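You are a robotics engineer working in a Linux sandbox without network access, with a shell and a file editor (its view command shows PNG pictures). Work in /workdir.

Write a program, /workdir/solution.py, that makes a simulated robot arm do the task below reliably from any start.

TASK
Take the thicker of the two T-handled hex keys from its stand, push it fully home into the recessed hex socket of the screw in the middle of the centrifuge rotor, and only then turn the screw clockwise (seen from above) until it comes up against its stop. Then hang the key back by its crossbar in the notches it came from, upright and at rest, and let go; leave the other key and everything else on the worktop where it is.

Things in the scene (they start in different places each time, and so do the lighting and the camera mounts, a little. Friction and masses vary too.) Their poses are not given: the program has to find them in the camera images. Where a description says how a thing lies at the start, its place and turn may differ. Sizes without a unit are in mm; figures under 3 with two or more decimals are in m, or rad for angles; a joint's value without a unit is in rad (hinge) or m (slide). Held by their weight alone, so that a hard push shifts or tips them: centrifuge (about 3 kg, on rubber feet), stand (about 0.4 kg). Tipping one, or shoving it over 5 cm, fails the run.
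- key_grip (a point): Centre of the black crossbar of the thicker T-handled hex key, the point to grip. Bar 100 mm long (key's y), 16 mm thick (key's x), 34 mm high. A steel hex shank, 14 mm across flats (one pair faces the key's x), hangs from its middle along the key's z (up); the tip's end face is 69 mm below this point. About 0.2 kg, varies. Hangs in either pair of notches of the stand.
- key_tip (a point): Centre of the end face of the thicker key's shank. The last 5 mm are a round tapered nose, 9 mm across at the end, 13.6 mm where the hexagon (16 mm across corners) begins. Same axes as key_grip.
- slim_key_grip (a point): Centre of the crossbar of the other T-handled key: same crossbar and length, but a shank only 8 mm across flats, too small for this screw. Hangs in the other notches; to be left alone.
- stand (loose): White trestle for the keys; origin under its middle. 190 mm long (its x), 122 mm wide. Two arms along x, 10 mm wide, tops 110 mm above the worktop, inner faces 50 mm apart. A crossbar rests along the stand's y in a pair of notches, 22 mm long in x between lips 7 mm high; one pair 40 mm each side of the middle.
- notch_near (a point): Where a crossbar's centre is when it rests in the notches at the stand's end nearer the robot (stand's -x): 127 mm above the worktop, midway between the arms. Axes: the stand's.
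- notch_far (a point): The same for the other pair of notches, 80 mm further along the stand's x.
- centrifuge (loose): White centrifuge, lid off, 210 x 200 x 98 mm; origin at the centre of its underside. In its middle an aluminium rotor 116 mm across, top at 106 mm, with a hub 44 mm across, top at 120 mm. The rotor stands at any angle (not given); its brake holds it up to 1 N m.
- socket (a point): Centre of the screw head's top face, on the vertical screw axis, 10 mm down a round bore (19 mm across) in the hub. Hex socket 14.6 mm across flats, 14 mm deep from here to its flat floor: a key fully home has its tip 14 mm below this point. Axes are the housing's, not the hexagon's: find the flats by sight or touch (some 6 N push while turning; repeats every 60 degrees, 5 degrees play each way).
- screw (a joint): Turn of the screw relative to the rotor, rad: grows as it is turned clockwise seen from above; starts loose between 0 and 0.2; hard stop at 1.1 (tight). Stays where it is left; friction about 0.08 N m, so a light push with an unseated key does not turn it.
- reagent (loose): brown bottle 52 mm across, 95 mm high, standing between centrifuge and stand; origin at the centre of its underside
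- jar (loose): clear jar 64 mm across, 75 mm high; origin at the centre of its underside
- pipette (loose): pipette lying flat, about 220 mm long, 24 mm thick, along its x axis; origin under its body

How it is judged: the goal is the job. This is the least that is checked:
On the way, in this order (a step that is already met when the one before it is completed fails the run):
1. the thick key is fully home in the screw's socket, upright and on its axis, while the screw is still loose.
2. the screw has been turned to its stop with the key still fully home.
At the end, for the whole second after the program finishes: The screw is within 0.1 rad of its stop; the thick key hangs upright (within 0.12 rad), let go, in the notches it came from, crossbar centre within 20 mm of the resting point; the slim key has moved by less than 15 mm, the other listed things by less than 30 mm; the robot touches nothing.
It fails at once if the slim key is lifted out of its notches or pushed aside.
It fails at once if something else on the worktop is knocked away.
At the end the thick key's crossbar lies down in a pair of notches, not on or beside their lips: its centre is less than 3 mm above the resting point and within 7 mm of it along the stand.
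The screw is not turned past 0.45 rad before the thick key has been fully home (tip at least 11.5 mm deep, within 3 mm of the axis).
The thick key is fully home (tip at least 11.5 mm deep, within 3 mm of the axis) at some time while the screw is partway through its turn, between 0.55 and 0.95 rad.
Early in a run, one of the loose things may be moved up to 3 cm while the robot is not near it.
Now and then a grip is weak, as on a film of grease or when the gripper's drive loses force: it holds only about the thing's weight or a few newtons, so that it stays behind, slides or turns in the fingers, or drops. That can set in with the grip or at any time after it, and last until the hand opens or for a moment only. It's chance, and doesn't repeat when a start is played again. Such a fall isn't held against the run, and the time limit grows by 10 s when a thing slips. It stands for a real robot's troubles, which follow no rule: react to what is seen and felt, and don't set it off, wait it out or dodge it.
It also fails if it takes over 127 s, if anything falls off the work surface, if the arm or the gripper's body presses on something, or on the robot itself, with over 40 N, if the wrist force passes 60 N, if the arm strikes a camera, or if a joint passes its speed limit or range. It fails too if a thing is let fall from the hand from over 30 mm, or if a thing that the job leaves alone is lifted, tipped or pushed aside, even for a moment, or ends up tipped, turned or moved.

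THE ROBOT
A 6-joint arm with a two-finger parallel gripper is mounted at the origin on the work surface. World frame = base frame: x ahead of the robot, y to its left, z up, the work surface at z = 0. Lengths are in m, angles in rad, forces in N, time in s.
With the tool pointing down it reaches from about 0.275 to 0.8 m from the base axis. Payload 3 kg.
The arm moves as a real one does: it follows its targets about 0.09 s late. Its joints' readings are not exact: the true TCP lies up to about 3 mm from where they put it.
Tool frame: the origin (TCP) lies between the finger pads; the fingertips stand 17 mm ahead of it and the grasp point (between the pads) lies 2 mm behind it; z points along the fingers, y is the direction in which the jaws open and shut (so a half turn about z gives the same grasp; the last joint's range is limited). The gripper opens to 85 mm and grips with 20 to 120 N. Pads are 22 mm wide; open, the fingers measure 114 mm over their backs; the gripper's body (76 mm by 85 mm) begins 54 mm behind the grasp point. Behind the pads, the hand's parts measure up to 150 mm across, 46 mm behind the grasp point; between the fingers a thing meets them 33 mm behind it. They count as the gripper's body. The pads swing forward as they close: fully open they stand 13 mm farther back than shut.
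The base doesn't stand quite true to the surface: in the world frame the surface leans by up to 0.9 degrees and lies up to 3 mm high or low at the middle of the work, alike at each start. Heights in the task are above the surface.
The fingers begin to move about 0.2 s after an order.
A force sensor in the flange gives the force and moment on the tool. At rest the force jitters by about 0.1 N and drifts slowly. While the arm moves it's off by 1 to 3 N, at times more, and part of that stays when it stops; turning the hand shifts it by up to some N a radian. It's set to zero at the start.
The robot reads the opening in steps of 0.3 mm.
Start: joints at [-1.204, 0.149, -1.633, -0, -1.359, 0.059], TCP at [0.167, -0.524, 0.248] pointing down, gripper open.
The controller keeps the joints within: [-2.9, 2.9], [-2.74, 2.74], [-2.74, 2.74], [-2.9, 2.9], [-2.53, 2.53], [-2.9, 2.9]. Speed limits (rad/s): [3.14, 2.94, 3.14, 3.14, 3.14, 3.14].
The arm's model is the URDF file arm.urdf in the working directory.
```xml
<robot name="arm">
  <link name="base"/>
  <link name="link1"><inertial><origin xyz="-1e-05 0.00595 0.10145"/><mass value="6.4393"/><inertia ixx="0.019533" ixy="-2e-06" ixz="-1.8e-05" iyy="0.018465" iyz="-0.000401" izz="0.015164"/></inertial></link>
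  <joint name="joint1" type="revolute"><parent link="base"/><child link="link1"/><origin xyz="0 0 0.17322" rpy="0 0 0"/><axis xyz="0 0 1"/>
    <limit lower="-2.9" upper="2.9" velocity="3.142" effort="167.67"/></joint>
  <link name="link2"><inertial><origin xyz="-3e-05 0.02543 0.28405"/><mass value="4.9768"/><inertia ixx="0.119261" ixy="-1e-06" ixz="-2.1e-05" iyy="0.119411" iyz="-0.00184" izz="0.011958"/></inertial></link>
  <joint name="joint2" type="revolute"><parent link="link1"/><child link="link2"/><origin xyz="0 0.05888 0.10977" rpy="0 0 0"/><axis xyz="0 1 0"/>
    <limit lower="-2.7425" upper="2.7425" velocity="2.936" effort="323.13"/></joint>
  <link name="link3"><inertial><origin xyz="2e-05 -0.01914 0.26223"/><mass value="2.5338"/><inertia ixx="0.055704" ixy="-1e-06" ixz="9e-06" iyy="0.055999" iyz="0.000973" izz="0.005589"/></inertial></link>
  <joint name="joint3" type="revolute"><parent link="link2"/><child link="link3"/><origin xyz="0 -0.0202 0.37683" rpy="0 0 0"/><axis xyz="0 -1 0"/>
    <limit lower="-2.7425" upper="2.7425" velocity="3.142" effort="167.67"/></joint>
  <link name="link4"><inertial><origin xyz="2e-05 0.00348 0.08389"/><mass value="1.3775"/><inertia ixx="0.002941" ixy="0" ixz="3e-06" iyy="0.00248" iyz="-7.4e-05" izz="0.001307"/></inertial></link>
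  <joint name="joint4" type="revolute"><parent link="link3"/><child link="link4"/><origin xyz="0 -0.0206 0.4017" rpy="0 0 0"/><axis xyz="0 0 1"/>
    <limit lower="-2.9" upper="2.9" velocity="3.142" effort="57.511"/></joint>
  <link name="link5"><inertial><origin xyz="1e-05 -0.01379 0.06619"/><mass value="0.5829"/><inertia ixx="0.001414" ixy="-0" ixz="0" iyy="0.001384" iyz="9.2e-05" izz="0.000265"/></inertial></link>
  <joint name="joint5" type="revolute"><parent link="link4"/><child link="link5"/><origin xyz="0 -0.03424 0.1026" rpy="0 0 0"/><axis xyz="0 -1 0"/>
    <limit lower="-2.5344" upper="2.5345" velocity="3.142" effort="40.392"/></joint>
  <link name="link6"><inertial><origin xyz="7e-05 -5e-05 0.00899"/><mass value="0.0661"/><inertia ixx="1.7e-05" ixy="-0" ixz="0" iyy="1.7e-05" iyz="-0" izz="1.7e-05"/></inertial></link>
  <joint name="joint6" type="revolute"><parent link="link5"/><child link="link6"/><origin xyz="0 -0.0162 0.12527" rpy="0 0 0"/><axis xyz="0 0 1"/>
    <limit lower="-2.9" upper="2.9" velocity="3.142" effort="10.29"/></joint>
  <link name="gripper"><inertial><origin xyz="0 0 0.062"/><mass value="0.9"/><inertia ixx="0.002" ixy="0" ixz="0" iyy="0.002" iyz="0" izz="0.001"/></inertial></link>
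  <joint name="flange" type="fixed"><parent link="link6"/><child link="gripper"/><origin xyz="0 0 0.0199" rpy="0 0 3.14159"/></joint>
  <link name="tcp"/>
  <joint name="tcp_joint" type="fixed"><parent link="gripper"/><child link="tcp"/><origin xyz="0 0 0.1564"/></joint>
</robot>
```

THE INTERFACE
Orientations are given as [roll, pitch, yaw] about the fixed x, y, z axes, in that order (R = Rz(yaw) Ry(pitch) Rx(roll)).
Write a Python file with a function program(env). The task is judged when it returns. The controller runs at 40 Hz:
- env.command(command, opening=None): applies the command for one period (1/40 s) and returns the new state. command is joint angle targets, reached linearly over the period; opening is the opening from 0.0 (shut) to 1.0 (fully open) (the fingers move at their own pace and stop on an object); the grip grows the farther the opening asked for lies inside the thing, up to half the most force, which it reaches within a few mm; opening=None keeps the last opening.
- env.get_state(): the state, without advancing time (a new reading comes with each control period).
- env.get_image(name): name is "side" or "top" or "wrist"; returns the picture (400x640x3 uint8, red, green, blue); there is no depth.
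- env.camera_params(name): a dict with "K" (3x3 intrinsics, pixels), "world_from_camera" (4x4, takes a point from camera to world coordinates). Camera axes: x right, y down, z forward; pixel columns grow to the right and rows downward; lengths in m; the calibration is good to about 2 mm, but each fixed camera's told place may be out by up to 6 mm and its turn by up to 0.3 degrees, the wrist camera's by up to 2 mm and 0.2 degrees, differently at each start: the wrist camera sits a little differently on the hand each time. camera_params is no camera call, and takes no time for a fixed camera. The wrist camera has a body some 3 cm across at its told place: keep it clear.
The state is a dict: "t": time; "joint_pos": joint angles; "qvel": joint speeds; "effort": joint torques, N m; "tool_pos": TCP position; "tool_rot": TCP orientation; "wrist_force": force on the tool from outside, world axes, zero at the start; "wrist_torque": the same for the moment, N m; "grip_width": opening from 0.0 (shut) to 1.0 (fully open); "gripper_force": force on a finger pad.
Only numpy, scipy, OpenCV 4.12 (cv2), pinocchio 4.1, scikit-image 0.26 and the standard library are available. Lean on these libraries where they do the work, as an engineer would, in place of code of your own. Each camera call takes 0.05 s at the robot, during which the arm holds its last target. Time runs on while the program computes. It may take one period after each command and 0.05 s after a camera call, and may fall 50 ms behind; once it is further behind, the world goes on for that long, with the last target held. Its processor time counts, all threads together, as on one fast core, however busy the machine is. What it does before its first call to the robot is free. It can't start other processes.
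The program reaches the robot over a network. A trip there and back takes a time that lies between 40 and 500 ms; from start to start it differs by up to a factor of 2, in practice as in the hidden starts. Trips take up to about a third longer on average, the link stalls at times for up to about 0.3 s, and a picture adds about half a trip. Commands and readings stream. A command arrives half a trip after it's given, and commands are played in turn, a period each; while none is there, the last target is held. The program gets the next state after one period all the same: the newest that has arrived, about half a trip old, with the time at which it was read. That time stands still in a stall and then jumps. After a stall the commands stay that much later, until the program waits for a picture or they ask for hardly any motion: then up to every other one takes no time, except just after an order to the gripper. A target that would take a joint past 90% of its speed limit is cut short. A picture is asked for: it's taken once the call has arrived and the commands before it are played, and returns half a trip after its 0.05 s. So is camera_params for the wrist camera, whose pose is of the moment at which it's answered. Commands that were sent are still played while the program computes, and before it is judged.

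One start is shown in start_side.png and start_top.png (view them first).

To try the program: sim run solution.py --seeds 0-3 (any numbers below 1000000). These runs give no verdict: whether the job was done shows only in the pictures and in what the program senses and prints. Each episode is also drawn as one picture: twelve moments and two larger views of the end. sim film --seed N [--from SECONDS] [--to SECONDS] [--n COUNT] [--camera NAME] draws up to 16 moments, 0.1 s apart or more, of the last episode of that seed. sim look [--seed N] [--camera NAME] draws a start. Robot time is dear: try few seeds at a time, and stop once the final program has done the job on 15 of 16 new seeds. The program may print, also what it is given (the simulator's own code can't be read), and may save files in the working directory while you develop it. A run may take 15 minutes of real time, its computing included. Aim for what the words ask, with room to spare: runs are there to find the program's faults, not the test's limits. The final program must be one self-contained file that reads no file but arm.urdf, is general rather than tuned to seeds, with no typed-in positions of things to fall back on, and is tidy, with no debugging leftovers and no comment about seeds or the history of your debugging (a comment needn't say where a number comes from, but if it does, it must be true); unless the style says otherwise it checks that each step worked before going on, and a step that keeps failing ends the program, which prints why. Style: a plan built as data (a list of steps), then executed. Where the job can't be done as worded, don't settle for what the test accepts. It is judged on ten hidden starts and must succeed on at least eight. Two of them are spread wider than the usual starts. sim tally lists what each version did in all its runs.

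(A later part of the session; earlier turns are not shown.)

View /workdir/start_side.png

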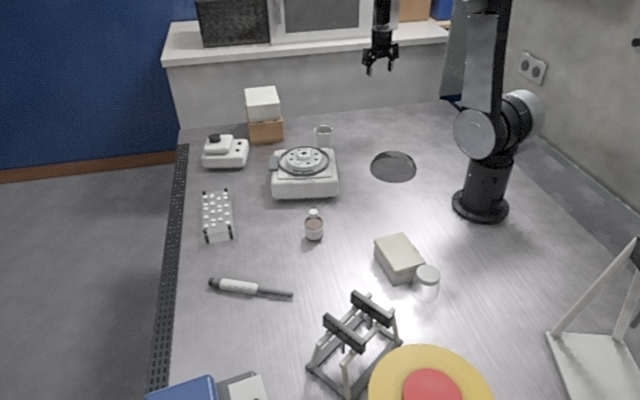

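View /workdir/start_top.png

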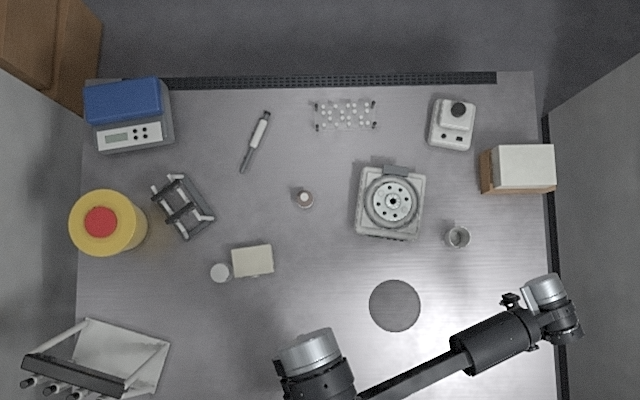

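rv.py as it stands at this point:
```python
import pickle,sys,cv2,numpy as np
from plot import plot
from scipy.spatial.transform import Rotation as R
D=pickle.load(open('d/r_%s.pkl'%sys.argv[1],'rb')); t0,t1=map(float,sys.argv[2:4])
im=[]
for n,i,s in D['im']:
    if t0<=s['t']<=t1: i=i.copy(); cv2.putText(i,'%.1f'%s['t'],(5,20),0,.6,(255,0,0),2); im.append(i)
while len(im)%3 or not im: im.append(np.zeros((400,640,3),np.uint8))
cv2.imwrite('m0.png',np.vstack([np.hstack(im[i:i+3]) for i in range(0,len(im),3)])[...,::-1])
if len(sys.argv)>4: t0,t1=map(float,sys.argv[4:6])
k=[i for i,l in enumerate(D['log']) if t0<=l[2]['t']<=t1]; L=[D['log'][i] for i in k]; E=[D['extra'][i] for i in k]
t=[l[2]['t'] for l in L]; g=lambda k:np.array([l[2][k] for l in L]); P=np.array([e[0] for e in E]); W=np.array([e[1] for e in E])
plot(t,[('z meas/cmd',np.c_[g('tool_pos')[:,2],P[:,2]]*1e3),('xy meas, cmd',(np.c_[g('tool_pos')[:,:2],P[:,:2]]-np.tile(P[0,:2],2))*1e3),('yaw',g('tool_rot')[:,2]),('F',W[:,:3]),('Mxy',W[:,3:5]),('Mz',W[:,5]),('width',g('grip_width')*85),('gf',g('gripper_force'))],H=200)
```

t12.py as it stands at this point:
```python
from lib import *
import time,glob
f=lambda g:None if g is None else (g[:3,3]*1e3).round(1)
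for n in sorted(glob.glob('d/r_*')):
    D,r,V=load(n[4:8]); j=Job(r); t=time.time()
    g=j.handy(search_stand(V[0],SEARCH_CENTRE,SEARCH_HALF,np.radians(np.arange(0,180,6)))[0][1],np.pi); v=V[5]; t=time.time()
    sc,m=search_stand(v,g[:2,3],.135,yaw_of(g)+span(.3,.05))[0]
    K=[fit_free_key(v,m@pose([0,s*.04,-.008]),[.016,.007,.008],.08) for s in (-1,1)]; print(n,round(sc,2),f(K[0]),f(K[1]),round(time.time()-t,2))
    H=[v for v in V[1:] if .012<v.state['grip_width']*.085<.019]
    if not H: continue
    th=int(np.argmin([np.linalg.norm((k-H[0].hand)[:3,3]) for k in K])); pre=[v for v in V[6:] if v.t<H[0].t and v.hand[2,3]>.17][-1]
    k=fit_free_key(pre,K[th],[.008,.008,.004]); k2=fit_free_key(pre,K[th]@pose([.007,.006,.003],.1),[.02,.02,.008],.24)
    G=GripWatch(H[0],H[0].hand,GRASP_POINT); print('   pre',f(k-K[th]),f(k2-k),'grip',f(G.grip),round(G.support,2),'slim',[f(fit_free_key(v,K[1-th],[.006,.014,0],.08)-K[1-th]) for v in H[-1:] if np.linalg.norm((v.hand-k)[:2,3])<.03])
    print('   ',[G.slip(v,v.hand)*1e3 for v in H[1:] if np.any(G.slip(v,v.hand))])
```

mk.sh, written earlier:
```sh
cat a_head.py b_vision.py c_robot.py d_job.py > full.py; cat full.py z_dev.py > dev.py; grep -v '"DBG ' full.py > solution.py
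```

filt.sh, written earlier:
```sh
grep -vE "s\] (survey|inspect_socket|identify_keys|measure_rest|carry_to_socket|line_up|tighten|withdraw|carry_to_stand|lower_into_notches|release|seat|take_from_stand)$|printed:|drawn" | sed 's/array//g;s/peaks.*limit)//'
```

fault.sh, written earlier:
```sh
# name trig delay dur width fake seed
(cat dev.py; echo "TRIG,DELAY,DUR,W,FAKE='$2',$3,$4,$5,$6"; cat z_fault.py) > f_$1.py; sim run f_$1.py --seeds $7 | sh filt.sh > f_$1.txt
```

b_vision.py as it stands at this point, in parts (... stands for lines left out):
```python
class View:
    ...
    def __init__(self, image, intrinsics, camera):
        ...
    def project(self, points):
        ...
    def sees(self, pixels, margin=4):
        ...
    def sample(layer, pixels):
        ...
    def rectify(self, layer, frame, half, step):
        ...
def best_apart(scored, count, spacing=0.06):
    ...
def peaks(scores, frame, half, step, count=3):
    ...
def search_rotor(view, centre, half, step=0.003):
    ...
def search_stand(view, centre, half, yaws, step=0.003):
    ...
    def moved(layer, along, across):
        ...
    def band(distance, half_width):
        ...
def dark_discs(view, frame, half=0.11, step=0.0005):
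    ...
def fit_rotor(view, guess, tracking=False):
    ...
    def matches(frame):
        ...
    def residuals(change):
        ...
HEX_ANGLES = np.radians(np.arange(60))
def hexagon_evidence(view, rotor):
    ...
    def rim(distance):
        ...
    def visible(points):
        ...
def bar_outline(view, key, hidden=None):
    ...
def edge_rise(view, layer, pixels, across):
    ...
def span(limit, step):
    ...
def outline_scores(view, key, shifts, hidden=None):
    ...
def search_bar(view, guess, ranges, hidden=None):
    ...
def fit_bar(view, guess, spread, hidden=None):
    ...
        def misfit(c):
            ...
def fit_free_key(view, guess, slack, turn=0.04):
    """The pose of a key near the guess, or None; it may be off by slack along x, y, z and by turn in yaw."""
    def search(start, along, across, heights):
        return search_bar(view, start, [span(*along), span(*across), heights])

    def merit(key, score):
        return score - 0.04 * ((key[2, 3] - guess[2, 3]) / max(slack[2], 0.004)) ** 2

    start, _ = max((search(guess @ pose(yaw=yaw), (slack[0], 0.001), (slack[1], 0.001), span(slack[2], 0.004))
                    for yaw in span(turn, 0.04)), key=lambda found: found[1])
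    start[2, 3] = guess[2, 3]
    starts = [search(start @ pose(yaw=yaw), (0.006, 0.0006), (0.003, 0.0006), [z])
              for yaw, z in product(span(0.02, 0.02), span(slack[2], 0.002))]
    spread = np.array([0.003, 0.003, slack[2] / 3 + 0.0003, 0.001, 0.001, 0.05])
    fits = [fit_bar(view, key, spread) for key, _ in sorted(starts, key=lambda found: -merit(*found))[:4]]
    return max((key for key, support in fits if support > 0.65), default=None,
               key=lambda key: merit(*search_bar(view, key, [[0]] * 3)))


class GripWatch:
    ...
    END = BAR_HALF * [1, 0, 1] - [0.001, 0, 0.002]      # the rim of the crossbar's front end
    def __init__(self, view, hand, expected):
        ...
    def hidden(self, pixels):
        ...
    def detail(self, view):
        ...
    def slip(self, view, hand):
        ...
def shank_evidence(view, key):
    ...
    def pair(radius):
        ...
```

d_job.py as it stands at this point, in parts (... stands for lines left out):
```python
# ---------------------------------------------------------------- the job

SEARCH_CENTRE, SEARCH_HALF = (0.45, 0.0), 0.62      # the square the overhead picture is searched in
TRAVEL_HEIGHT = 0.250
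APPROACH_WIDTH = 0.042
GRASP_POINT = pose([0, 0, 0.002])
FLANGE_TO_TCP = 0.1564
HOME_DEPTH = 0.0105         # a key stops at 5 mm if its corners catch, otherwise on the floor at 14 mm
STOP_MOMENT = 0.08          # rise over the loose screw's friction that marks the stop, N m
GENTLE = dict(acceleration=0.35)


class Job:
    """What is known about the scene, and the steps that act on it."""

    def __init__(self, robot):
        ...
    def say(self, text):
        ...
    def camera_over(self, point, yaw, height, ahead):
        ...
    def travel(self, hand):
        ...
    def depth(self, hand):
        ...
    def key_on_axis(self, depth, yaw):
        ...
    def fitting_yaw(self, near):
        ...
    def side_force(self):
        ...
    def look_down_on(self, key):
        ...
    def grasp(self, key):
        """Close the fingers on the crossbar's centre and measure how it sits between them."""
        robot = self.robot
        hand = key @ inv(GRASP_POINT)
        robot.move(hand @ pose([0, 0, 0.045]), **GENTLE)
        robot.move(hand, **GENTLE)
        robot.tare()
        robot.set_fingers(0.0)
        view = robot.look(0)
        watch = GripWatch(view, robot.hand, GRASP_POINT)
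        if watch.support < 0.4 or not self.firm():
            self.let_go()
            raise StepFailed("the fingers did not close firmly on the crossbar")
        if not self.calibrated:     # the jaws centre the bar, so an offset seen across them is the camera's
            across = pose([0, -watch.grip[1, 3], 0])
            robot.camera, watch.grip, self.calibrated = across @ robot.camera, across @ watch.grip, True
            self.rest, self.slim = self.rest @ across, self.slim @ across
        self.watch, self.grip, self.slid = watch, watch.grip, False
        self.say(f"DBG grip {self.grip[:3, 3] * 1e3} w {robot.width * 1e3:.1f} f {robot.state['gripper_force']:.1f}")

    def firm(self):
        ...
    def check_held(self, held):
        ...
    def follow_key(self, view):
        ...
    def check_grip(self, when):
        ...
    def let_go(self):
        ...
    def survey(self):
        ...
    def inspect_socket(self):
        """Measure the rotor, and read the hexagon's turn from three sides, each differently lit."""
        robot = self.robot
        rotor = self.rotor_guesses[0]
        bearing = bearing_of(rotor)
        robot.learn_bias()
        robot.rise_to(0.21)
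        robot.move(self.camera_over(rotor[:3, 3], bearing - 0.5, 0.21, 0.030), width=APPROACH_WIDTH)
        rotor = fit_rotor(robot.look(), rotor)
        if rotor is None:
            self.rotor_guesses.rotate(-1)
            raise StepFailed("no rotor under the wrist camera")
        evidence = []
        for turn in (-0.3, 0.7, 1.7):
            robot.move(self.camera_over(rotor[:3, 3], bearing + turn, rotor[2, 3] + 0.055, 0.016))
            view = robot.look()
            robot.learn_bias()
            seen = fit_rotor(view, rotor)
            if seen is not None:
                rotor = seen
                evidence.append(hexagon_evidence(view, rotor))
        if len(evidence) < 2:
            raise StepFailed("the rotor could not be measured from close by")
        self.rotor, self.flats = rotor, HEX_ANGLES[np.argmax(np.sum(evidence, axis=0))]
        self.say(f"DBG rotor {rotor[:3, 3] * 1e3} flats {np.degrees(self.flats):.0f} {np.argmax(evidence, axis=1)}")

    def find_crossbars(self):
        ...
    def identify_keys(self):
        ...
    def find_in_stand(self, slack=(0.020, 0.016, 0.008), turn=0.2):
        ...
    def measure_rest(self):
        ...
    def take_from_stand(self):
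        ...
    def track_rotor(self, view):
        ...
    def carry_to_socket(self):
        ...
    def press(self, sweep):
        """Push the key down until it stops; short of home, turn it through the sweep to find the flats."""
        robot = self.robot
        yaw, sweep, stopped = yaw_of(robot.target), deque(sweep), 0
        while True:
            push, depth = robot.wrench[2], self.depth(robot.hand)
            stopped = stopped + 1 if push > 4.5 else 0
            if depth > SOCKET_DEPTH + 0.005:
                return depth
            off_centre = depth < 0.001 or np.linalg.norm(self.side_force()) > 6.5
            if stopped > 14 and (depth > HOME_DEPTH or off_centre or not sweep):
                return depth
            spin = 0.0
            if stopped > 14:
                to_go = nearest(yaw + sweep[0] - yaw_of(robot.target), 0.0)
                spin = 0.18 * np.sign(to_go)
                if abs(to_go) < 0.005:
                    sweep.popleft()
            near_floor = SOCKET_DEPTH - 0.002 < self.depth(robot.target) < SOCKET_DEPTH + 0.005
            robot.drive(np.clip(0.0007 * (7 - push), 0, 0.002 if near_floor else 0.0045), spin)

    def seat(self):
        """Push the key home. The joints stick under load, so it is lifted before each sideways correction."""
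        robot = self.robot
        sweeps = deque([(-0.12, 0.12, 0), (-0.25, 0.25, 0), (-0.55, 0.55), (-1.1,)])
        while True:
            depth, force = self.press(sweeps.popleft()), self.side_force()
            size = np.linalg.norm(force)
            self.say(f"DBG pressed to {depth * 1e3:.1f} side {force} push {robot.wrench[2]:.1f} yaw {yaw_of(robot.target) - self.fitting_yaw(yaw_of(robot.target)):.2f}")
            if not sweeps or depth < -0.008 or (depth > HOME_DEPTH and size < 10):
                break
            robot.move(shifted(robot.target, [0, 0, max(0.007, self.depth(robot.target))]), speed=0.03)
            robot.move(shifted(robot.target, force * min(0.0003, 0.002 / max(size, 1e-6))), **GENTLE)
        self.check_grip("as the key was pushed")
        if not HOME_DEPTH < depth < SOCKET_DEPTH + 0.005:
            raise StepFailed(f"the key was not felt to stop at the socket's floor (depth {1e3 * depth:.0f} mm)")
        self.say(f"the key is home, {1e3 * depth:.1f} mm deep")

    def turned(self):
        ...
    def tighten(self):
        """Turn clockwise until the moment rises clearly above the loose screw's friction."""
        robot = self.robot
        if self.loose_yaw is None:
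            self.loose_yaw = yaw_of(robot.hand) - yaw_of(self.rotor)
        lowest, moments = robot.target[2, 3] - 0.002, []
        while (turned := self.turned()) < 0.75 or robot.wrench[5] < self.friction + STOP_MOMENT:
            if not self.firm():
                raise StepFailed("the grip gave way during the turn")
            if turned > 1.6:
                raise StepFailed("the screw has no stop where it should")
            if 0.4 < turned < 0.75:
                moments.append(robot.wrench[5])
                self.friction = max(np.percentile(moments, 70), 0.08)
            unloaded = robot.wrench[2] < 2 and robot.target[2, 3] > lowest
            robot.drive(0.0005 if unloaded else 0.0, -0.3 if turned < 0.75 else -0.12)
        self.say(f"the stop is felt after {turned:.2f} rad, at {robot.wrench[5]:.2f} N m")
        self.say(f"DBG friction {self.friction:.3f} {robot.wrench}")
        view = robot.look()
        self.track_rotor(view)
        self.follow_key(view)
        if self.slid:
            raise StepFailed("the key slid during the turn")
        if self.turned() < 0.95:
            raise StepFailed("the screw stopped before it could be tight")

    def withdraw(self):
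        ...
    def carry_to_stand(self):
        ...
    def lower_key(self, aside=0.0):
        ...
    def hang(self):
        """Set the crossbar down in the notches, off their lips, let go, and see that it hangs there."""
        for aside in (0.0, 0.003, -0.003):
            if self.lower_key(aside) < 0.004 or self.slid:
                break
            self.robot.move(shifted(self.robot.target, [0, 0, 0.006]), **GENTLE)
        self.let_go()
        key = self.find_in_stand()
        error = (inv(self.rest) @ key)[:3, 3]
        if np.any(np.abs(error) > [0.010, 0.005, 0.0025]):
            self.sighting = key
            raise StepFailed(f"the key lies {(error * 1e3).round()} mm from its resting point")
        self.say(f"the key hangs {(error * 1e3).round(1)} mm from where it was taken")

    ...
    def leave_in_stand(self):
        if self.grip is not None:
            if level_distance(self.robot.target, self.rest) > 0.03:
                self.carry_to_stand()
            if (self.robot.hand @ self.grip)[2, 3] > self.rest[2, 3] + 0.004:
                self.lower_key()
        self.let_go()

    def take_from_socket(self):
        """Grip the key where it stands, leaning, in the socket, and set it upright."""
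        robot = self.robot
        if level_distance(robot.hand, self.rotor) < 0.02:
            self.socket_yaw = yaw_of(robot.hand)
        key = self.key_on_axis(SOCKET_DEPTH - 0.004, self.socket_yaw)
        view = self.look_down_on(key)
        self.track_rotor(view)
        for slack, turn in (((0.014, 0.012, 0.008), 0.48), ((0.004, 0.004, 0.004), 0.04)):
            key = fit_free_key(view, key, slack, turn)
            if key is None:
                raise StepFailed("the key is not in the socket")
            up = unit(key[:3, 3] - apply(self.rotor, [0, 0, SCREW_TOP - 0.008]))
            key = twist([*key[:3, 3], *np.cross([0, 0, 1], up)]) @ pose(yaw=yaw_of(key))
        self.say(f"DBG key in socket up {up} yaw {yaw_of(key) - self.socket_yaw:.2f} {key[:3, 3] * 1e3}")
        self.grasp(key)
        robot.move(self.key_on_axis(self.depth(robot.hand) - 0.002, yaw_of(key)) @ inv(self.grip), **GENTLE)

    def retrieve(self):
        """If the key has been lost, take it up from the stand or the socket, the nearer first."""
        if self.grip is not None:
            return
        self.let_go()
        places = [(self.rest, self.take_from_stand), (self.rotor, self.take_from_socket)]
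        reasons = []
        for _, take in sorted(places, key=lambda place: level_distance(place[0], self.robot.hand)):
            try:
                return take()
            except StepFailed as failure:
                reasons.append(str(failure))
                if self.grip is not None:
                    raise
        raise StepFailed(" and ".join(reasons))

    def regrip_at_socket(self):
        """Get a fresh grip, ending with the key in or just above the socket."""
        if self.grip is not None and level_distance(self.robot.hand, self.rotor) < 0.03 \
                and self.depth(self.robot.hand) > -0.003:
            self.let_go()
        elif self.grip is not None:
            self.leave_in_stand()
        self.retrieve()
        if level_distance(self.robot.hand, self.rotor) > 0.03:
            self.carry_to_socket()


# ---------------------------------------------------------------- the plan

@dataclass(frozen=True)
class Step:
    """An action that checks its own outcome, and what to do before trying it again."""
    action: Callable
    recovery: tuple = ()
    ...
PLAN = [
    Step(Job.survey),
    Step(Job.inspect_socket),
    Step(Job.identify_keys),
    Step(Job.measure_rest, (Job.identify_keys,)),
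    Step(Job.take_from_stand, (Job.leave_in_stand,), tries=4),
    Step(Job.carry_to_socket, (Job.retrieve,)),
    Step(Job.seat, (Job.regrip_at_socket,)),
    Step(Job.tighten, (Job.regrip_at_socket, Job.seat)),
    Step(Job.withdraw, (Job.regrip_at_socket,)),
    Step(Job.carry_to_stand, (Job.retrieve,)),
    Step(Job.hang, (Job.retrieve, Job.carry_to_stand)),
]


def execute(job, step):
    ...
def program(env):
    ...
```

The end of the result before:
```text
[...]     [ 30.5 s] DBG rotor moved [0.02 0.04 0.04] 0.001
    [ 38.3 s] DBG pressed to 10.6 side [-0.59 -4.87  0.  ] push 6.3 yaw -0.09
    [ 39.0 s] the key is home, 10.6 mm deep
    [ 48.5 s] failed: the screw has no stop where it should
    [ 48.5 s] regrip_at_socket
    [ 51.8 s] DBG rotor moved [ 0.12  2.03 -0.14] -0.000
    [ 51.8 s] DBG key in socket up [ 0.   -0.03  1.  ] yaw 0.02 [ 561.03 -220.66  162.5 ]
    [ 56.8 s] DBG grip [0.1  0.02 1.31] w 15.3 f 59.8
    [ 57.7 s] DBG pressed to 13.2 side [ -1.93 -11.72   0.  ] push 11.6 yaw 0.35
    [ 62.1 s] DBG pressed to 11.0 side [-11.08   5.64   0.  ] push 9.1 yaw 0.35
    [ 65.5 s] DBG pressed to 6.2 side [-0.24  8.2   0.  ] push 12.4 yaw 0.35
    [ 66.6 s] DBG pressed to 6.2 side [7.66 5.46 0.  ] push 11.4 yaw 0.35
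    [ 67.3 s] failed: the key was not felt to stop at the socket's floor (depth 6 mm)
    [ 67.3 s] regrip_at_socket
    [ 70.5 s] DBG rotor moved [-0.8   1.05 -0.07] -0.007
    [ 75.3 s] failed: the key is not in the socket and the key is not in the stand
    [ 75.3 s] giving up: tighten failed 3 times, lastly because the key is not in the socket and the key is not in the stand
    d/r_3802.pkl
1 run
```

```bash
cd /workdir; python rv.py 3802 38 100 33 68; ls -t pics | head -8
```

View /workdir/m.png

View /workdir/m0.png

```text
film_34_14.png
film_35_11.png
film_33_13.png
film_31_8.png
film_32_10.png
film_30_6.png
film_29_13.png
film_28_15.png
```

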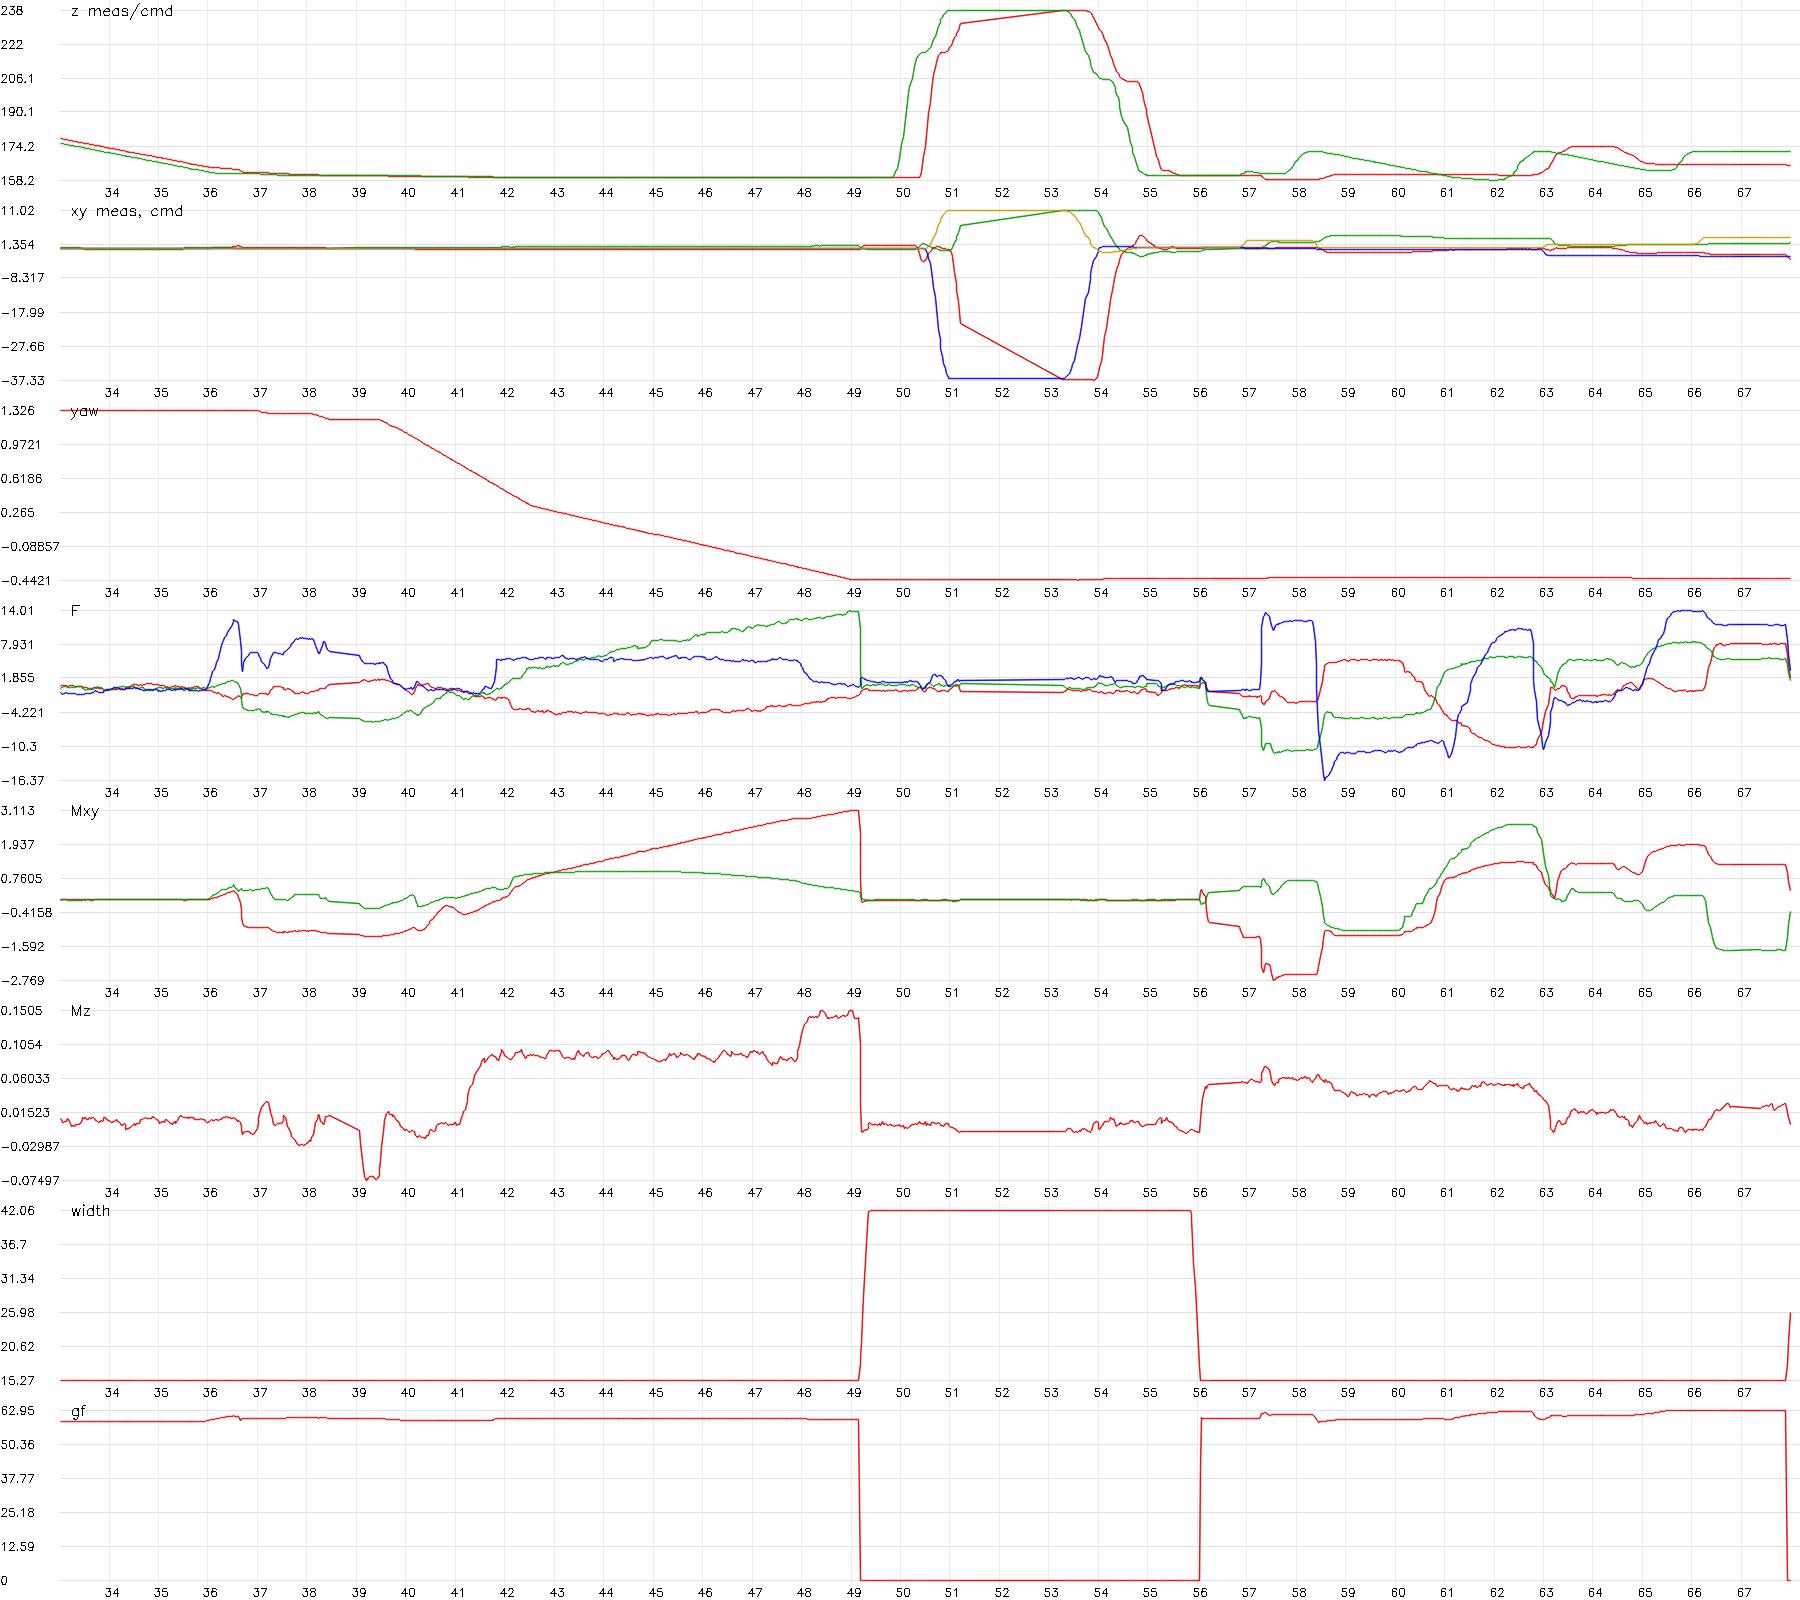

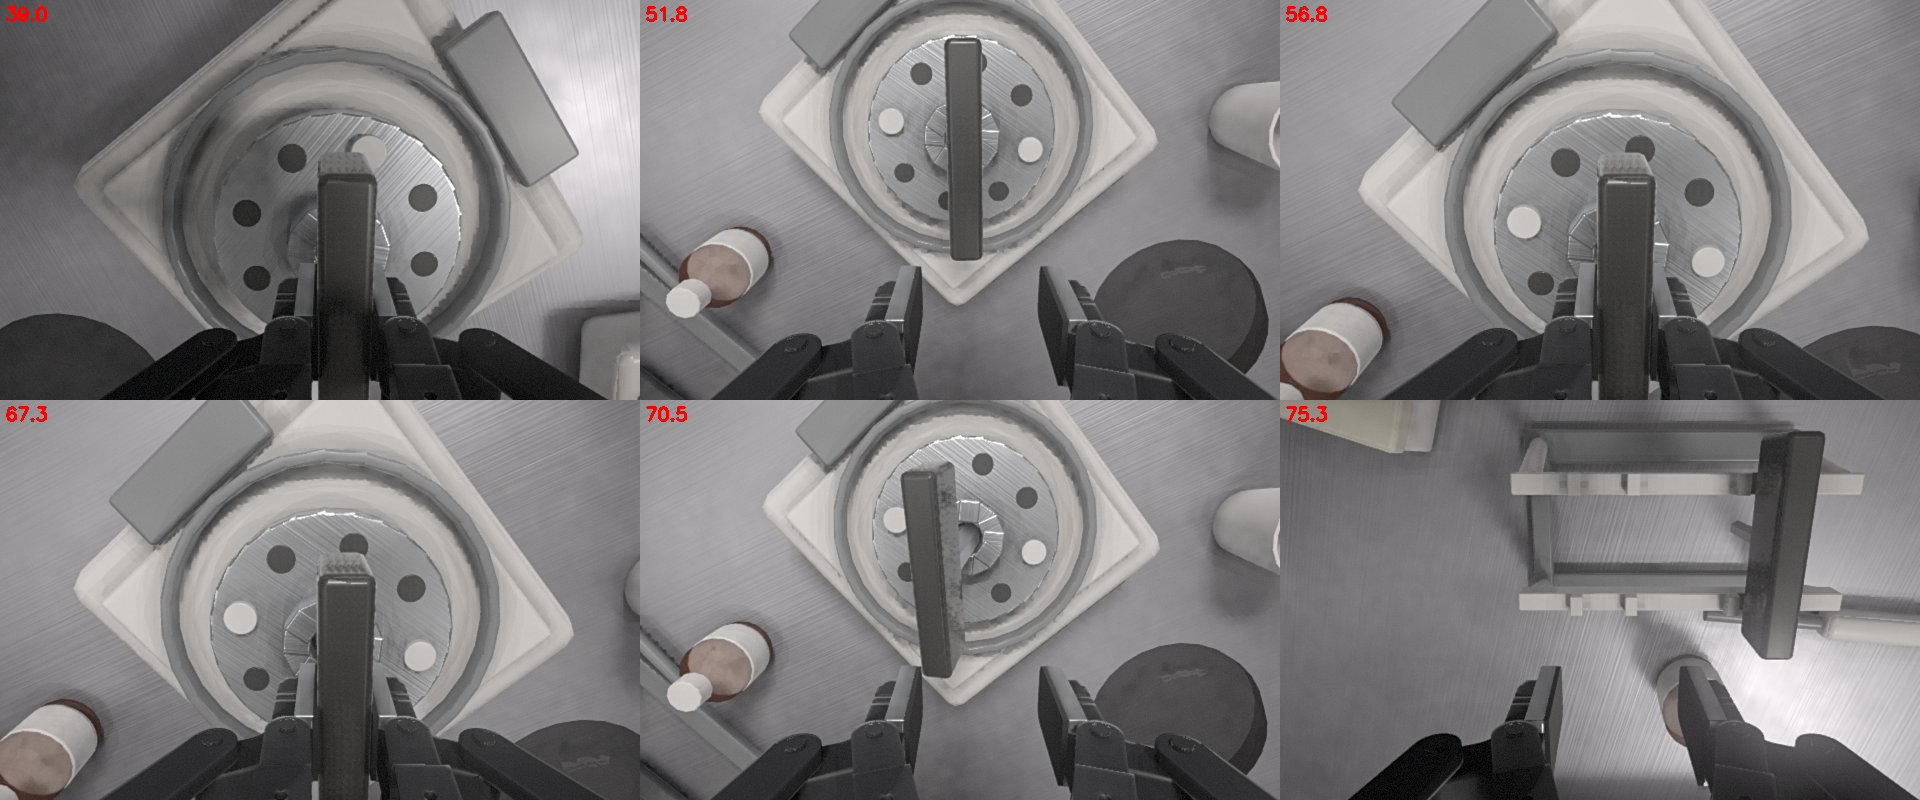

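```bash
cd /workdir; python - <<'E'
s=open('b_vision.py').read()
old=s[s.index("    start, _ = max((search(guess"):s.index("    spread = np.array([0.003, 0.003, slack")]
s=s.replace(old,'''    along, across, twirl = max(0.001, slack[0] / 16), max(0.001, slack[1] / 16), max(0.04, turn / 6)
    start, _ = max((search(guess @ pose(yaw=yaw), (slack[0], along), (slack[1], across), span(slack[2], 0.004))
                    for yaw in span(turn, twirl)), key=lambda found: found[1])
    start[2, 3] = guess[2, 3]
    starts = [search(start @ pose(yaw=yaw), (0.006, 0.0006), (0.003, 0.0006), [z])
              for yaw, z in product(span(twirl / 2, twirl / 2), span(slack[2], 0.002))]
''')
open('b_vision.py','w').write(s)
s=open('d_job.py').read()
s=s.replace("HOME_DEPTH = 0.0105 ","HOME_DEPTH = 0.0120 ")
s=s.replace("STOP_MOMENT = 0.08          # rise over the loose screw's friction that marks the stop, N m","STOP_MOMENT = 0.045         # lasting rise over the loose screw's friction that marks the stop, N m")
a=s.index("            push, depth = robot.wrench[2], self.depth(robot.hand)"); b=s.index("            if stopped > 14 and")
s=s[:a]+'''            side, depth = np.linalg.norm(self.side_force()), self.depth(robot.hand)
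            push = robot.wrench[2] - 0.5 * min(side, 10)    # less what may be rubbing on the socket's wall
            stopped = stopped + 1 if push > 5.5 else 0
            if depth > SOCKET_DEPTH + 0.005:
                return depth
            off_centre = depth < 0.001 or (side > 6.5 and depth < 0.008)
'''+s[b:]
s=s.replace("np.clip(0.0007 * (7 - push)","np.clip(0.0007 * (8 - push)").replace("(depth > HOME_DEPTH and size < 10)","(depth > HOME_DEPTH and size < 14)")
s=s.replace('''        lowest, moments = robot.target[2, 3] - 0.002, []
        while (turned := self.turned()) < 0.75 or robot.wrench[5] < self.friction + STOP_MOMENT:
''','''        lowest, moments = robot.target[2, 3] - 0.003, []
        turned = free_until = self.turned()
        while turned - free_until < 0.05:
            turned = self.turned()
            if turned < 0.75 or robot.wrench[5] < self.friction + STOP_MOMENT:
                free_until = turned
''').replace("robot.wrench[2] < 2 and robot.target[2, 3] > lowest","robot.wrench[2] < 5 and robot.target[2, 3] > lowest").replace("0.0005 if unloaded","0.001 if unloaded")
s=s.replace("((0.014, 0.012, 0.008), 0.48), ((0.004, 0.004, 0.004), 0.04)","((0.024, 0.024, 0.004), 0.48), ((0.005, 0.005, 0.008), 0.04)")
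old=s[s.index("    def regrip_at_socket"):s.index("# ---------------------------------------------------------------- the plan")]
s=s.replace(old,'''    def regrip_at_socket(self):
        """Get a fresh, firm grip, ending with the key in or just above the socket."""
        robot = self.robot
        if self.grip is not None:
            depth = self.depth(robot.hand) if level_distance(robot.hand, self.rotor) < 0.03 else -np.inf
            sound = self.firm() and not self.slid
            if depth > (0.009 if sound else 0.0):
                self.let_go()
            elif sound:
                return self.carry_to_socket()
            else:
                self.leave_in_stand()
        self.retrieve()
        if level_distance(robot.hand, self.rotor) > 0.03:
            self.carry_to_socket()
        return None


''')
s=s.replace("Step(Job.withdraw, (Job.regrip_at_socket,))","Step(Job.withdraw, (Job.take_again,))")
s=s.replace('''    def regrip_at_socket(self):''','''    def take_again(self):
        """Set a key that is coming out of the socket down in it again, and grip it afresh."""
        if self.grip is not None:
            self.press(())
            self.let_go()
        self.retrieve()

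    def regrip_at_socket(self):''')
s=s.replace('''        robot = self.robot
        for _ in range(round(0.2 / 0.15''','''        robot = self.robot
        if level_distance(robot.hand, self.rotor) > 0.03:
            return
        for _ in range(round(0.2 / 0.15''') if 0 else s
s=s.replace("            self.let_go()\n        self.retrieve()\n\n    def regrip_at","            self.let_go()\n        self.take_from_socket()\n\n    def regrip_at")
s=s.replace('''        if self.grip is not None:
            self.press(())
            self.let_go()
        self.take_from_socket()''','''        if self.grip is not None:
            self.press(())
        self.let_go()
        self.take_from_socket()''')
s=s.replace('''                return self.carry_to_socket()
''','''                self.carry_to_socket()
''').replace("            self.carry_to_socket()\n        return None\n","            self.carry_to_socket()\n")
open('d_job.py','w').write(s)
E
sh mk.sh; python t12.py 2>&1 | grep -A1 -E "r_(2231|0073|6943|9431|3020)"
(cat dev.py; cat <<'E'
_i=Job.inspect_socket
def bad(self): _i(self); self.flats+=0.45
PLAN[1]=Step(bad)
E
) > f_f.py
sh fault.sh g withdraw 0.3 99 16.1 True 7 & sim run f_f.py --seeds 14 | sh filt.sh > f_f.txt; wait; cat f_f.txt f_g.txt
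```

```text
seed 14: ran (68.04 s, 2.09 s of it while the program computed)
  : {'wrist_N': 15.6, 'joint_speed': 0.53}
    [  0.2 s] bad
    [ 10.2 s] DBG rotor [ 560.93 -221.04  100.51] flats 12 [14 11 12]
    [ 17.7 s] DBG shanks [-0.8   0.32] [([511.76, 147.62, 125.78]), ([435.46, 124.12, 124.91])]
    [ 23.2 s] DBG grip [0.18 0.   1.94] w 15.3 f 59.5
    [ 28.6 s] DBG rotor moved [-0.32  0.27 -0.12] 0.000
    [ 30.4 s] DBG rotor moved [0.02 0.05 0.09] 0.001
    [ 38.5 s] DBG pressed to 12.0 side [-0.44 -1.09  0.  ] push 10.8 yaw -0.07
    [ 39.3 s] the key is home, 12.0 mm deep
    [ 48.5 s] the stop is felt after 1.57 rad, at 0.19 N m
    [ 48.5 s] DBG friction 0.088 [-1.28 11.87  1.46  2.74  0.19  0.19]
    [ 49.3 s] DBG rotor moved [-0.16  1.28  0.08] 0.001
    [ 56.5 s] DBG slim 1.9
    [ 62.4 s] DBG touch [-0.24  0.73 -0.3 ] 2.7
    [ 65.5 s] the key hangs [0.5 0.2 1.2] mm from where it was taken
    [ 65.5 s] done: the screw is tight and the key hangs in its notches
    d/r_3802.pkl
1 run
seed 7: ran (90.81 s, 5.06 s of it while the program computed)
  : {'wrist_N': 13.16, 'joint_speed': 0.53}
    [  9.9 s] DBG rotor [ 620.77 -178.53  100.66] flats 31 [30 31 32]
    [ 17.5 s] DBG shanks [-0.72  0.47] [([517.95, 235.82, 126.45]), ([438.7 , 240.86, 127.13])]
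    [ 22.6 s] DBG grip [0.4 0.  2. ] w 15.3 f 60.0
    [ 28.1 s] DBG rotor moved [0.86 0.07 0.24] 0.001
    [ 29.8 s] DBG rotor moved [-0.09  0.14 -0.05] 0.001
    [ 37.7 s] DBG pressed to 13.8 side [-1.32  1.43  0.  ] push 10.2 yaw 0.00
    [ 38.3 s] the key is home, 13.8 mm deep
    [ 44.9 s] the stop is felt after 1.24 rad, at 0.18 N m
    [ 44.9 s] DBG friction 0.080 [ 1.15  7.18 10.45  1.62 -0.28  0.18]
    [ 45.6 s] DBG rotor moved [0.14 0.58 0.22] -0.002
       fault on 45.8833
    [ 52.4 s] the key has slid by [  0.   0. -25.] mm in the fingers
    [ 52.4 s] DBG slim 0.1
    [ 62.1 s] DBG touch [ 0.3   0.15 -4.03] -0.3
       fault off 62.3083 pad force [60.2  2.1  8.2 12.3  1.   0.1  0.   0.   0.   0.   0.   0.   0.   0.
      0.   0.   0.   0.   0.   0.   0.   0.   0.   0.   0.   0.   0.   0.
      0.   0.   0. ]
    [ 64.8 s] failed: the key is not in the stand
    [ 64.8 s] retrieve
    [ 70.9 s] DBG rotor moved [-0.84  0.1  -0.81] 0.001
    [ 70.9 s] DBG key in socket up [0.13 0.17 0.98] yaw 0.11 [ 630.29 -165.89  164.86]
    [ 75.2 s] DBG grip [ 0.86 -0.15  2.13] w 15.3 f 60.0
    [ 79.9 s] DBG slim 0.2
    [ 85.3 s] DBG touch [ 0.08 -0.15  0.31] 2.7
    [ 88.2 s] the key hangs [-1.   1.2  0.2] mm from where it was taken
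    [ 88.2 s] done: the screw is tight and the key hangs in its notches
    d/r_9431.pkl
1 run
```

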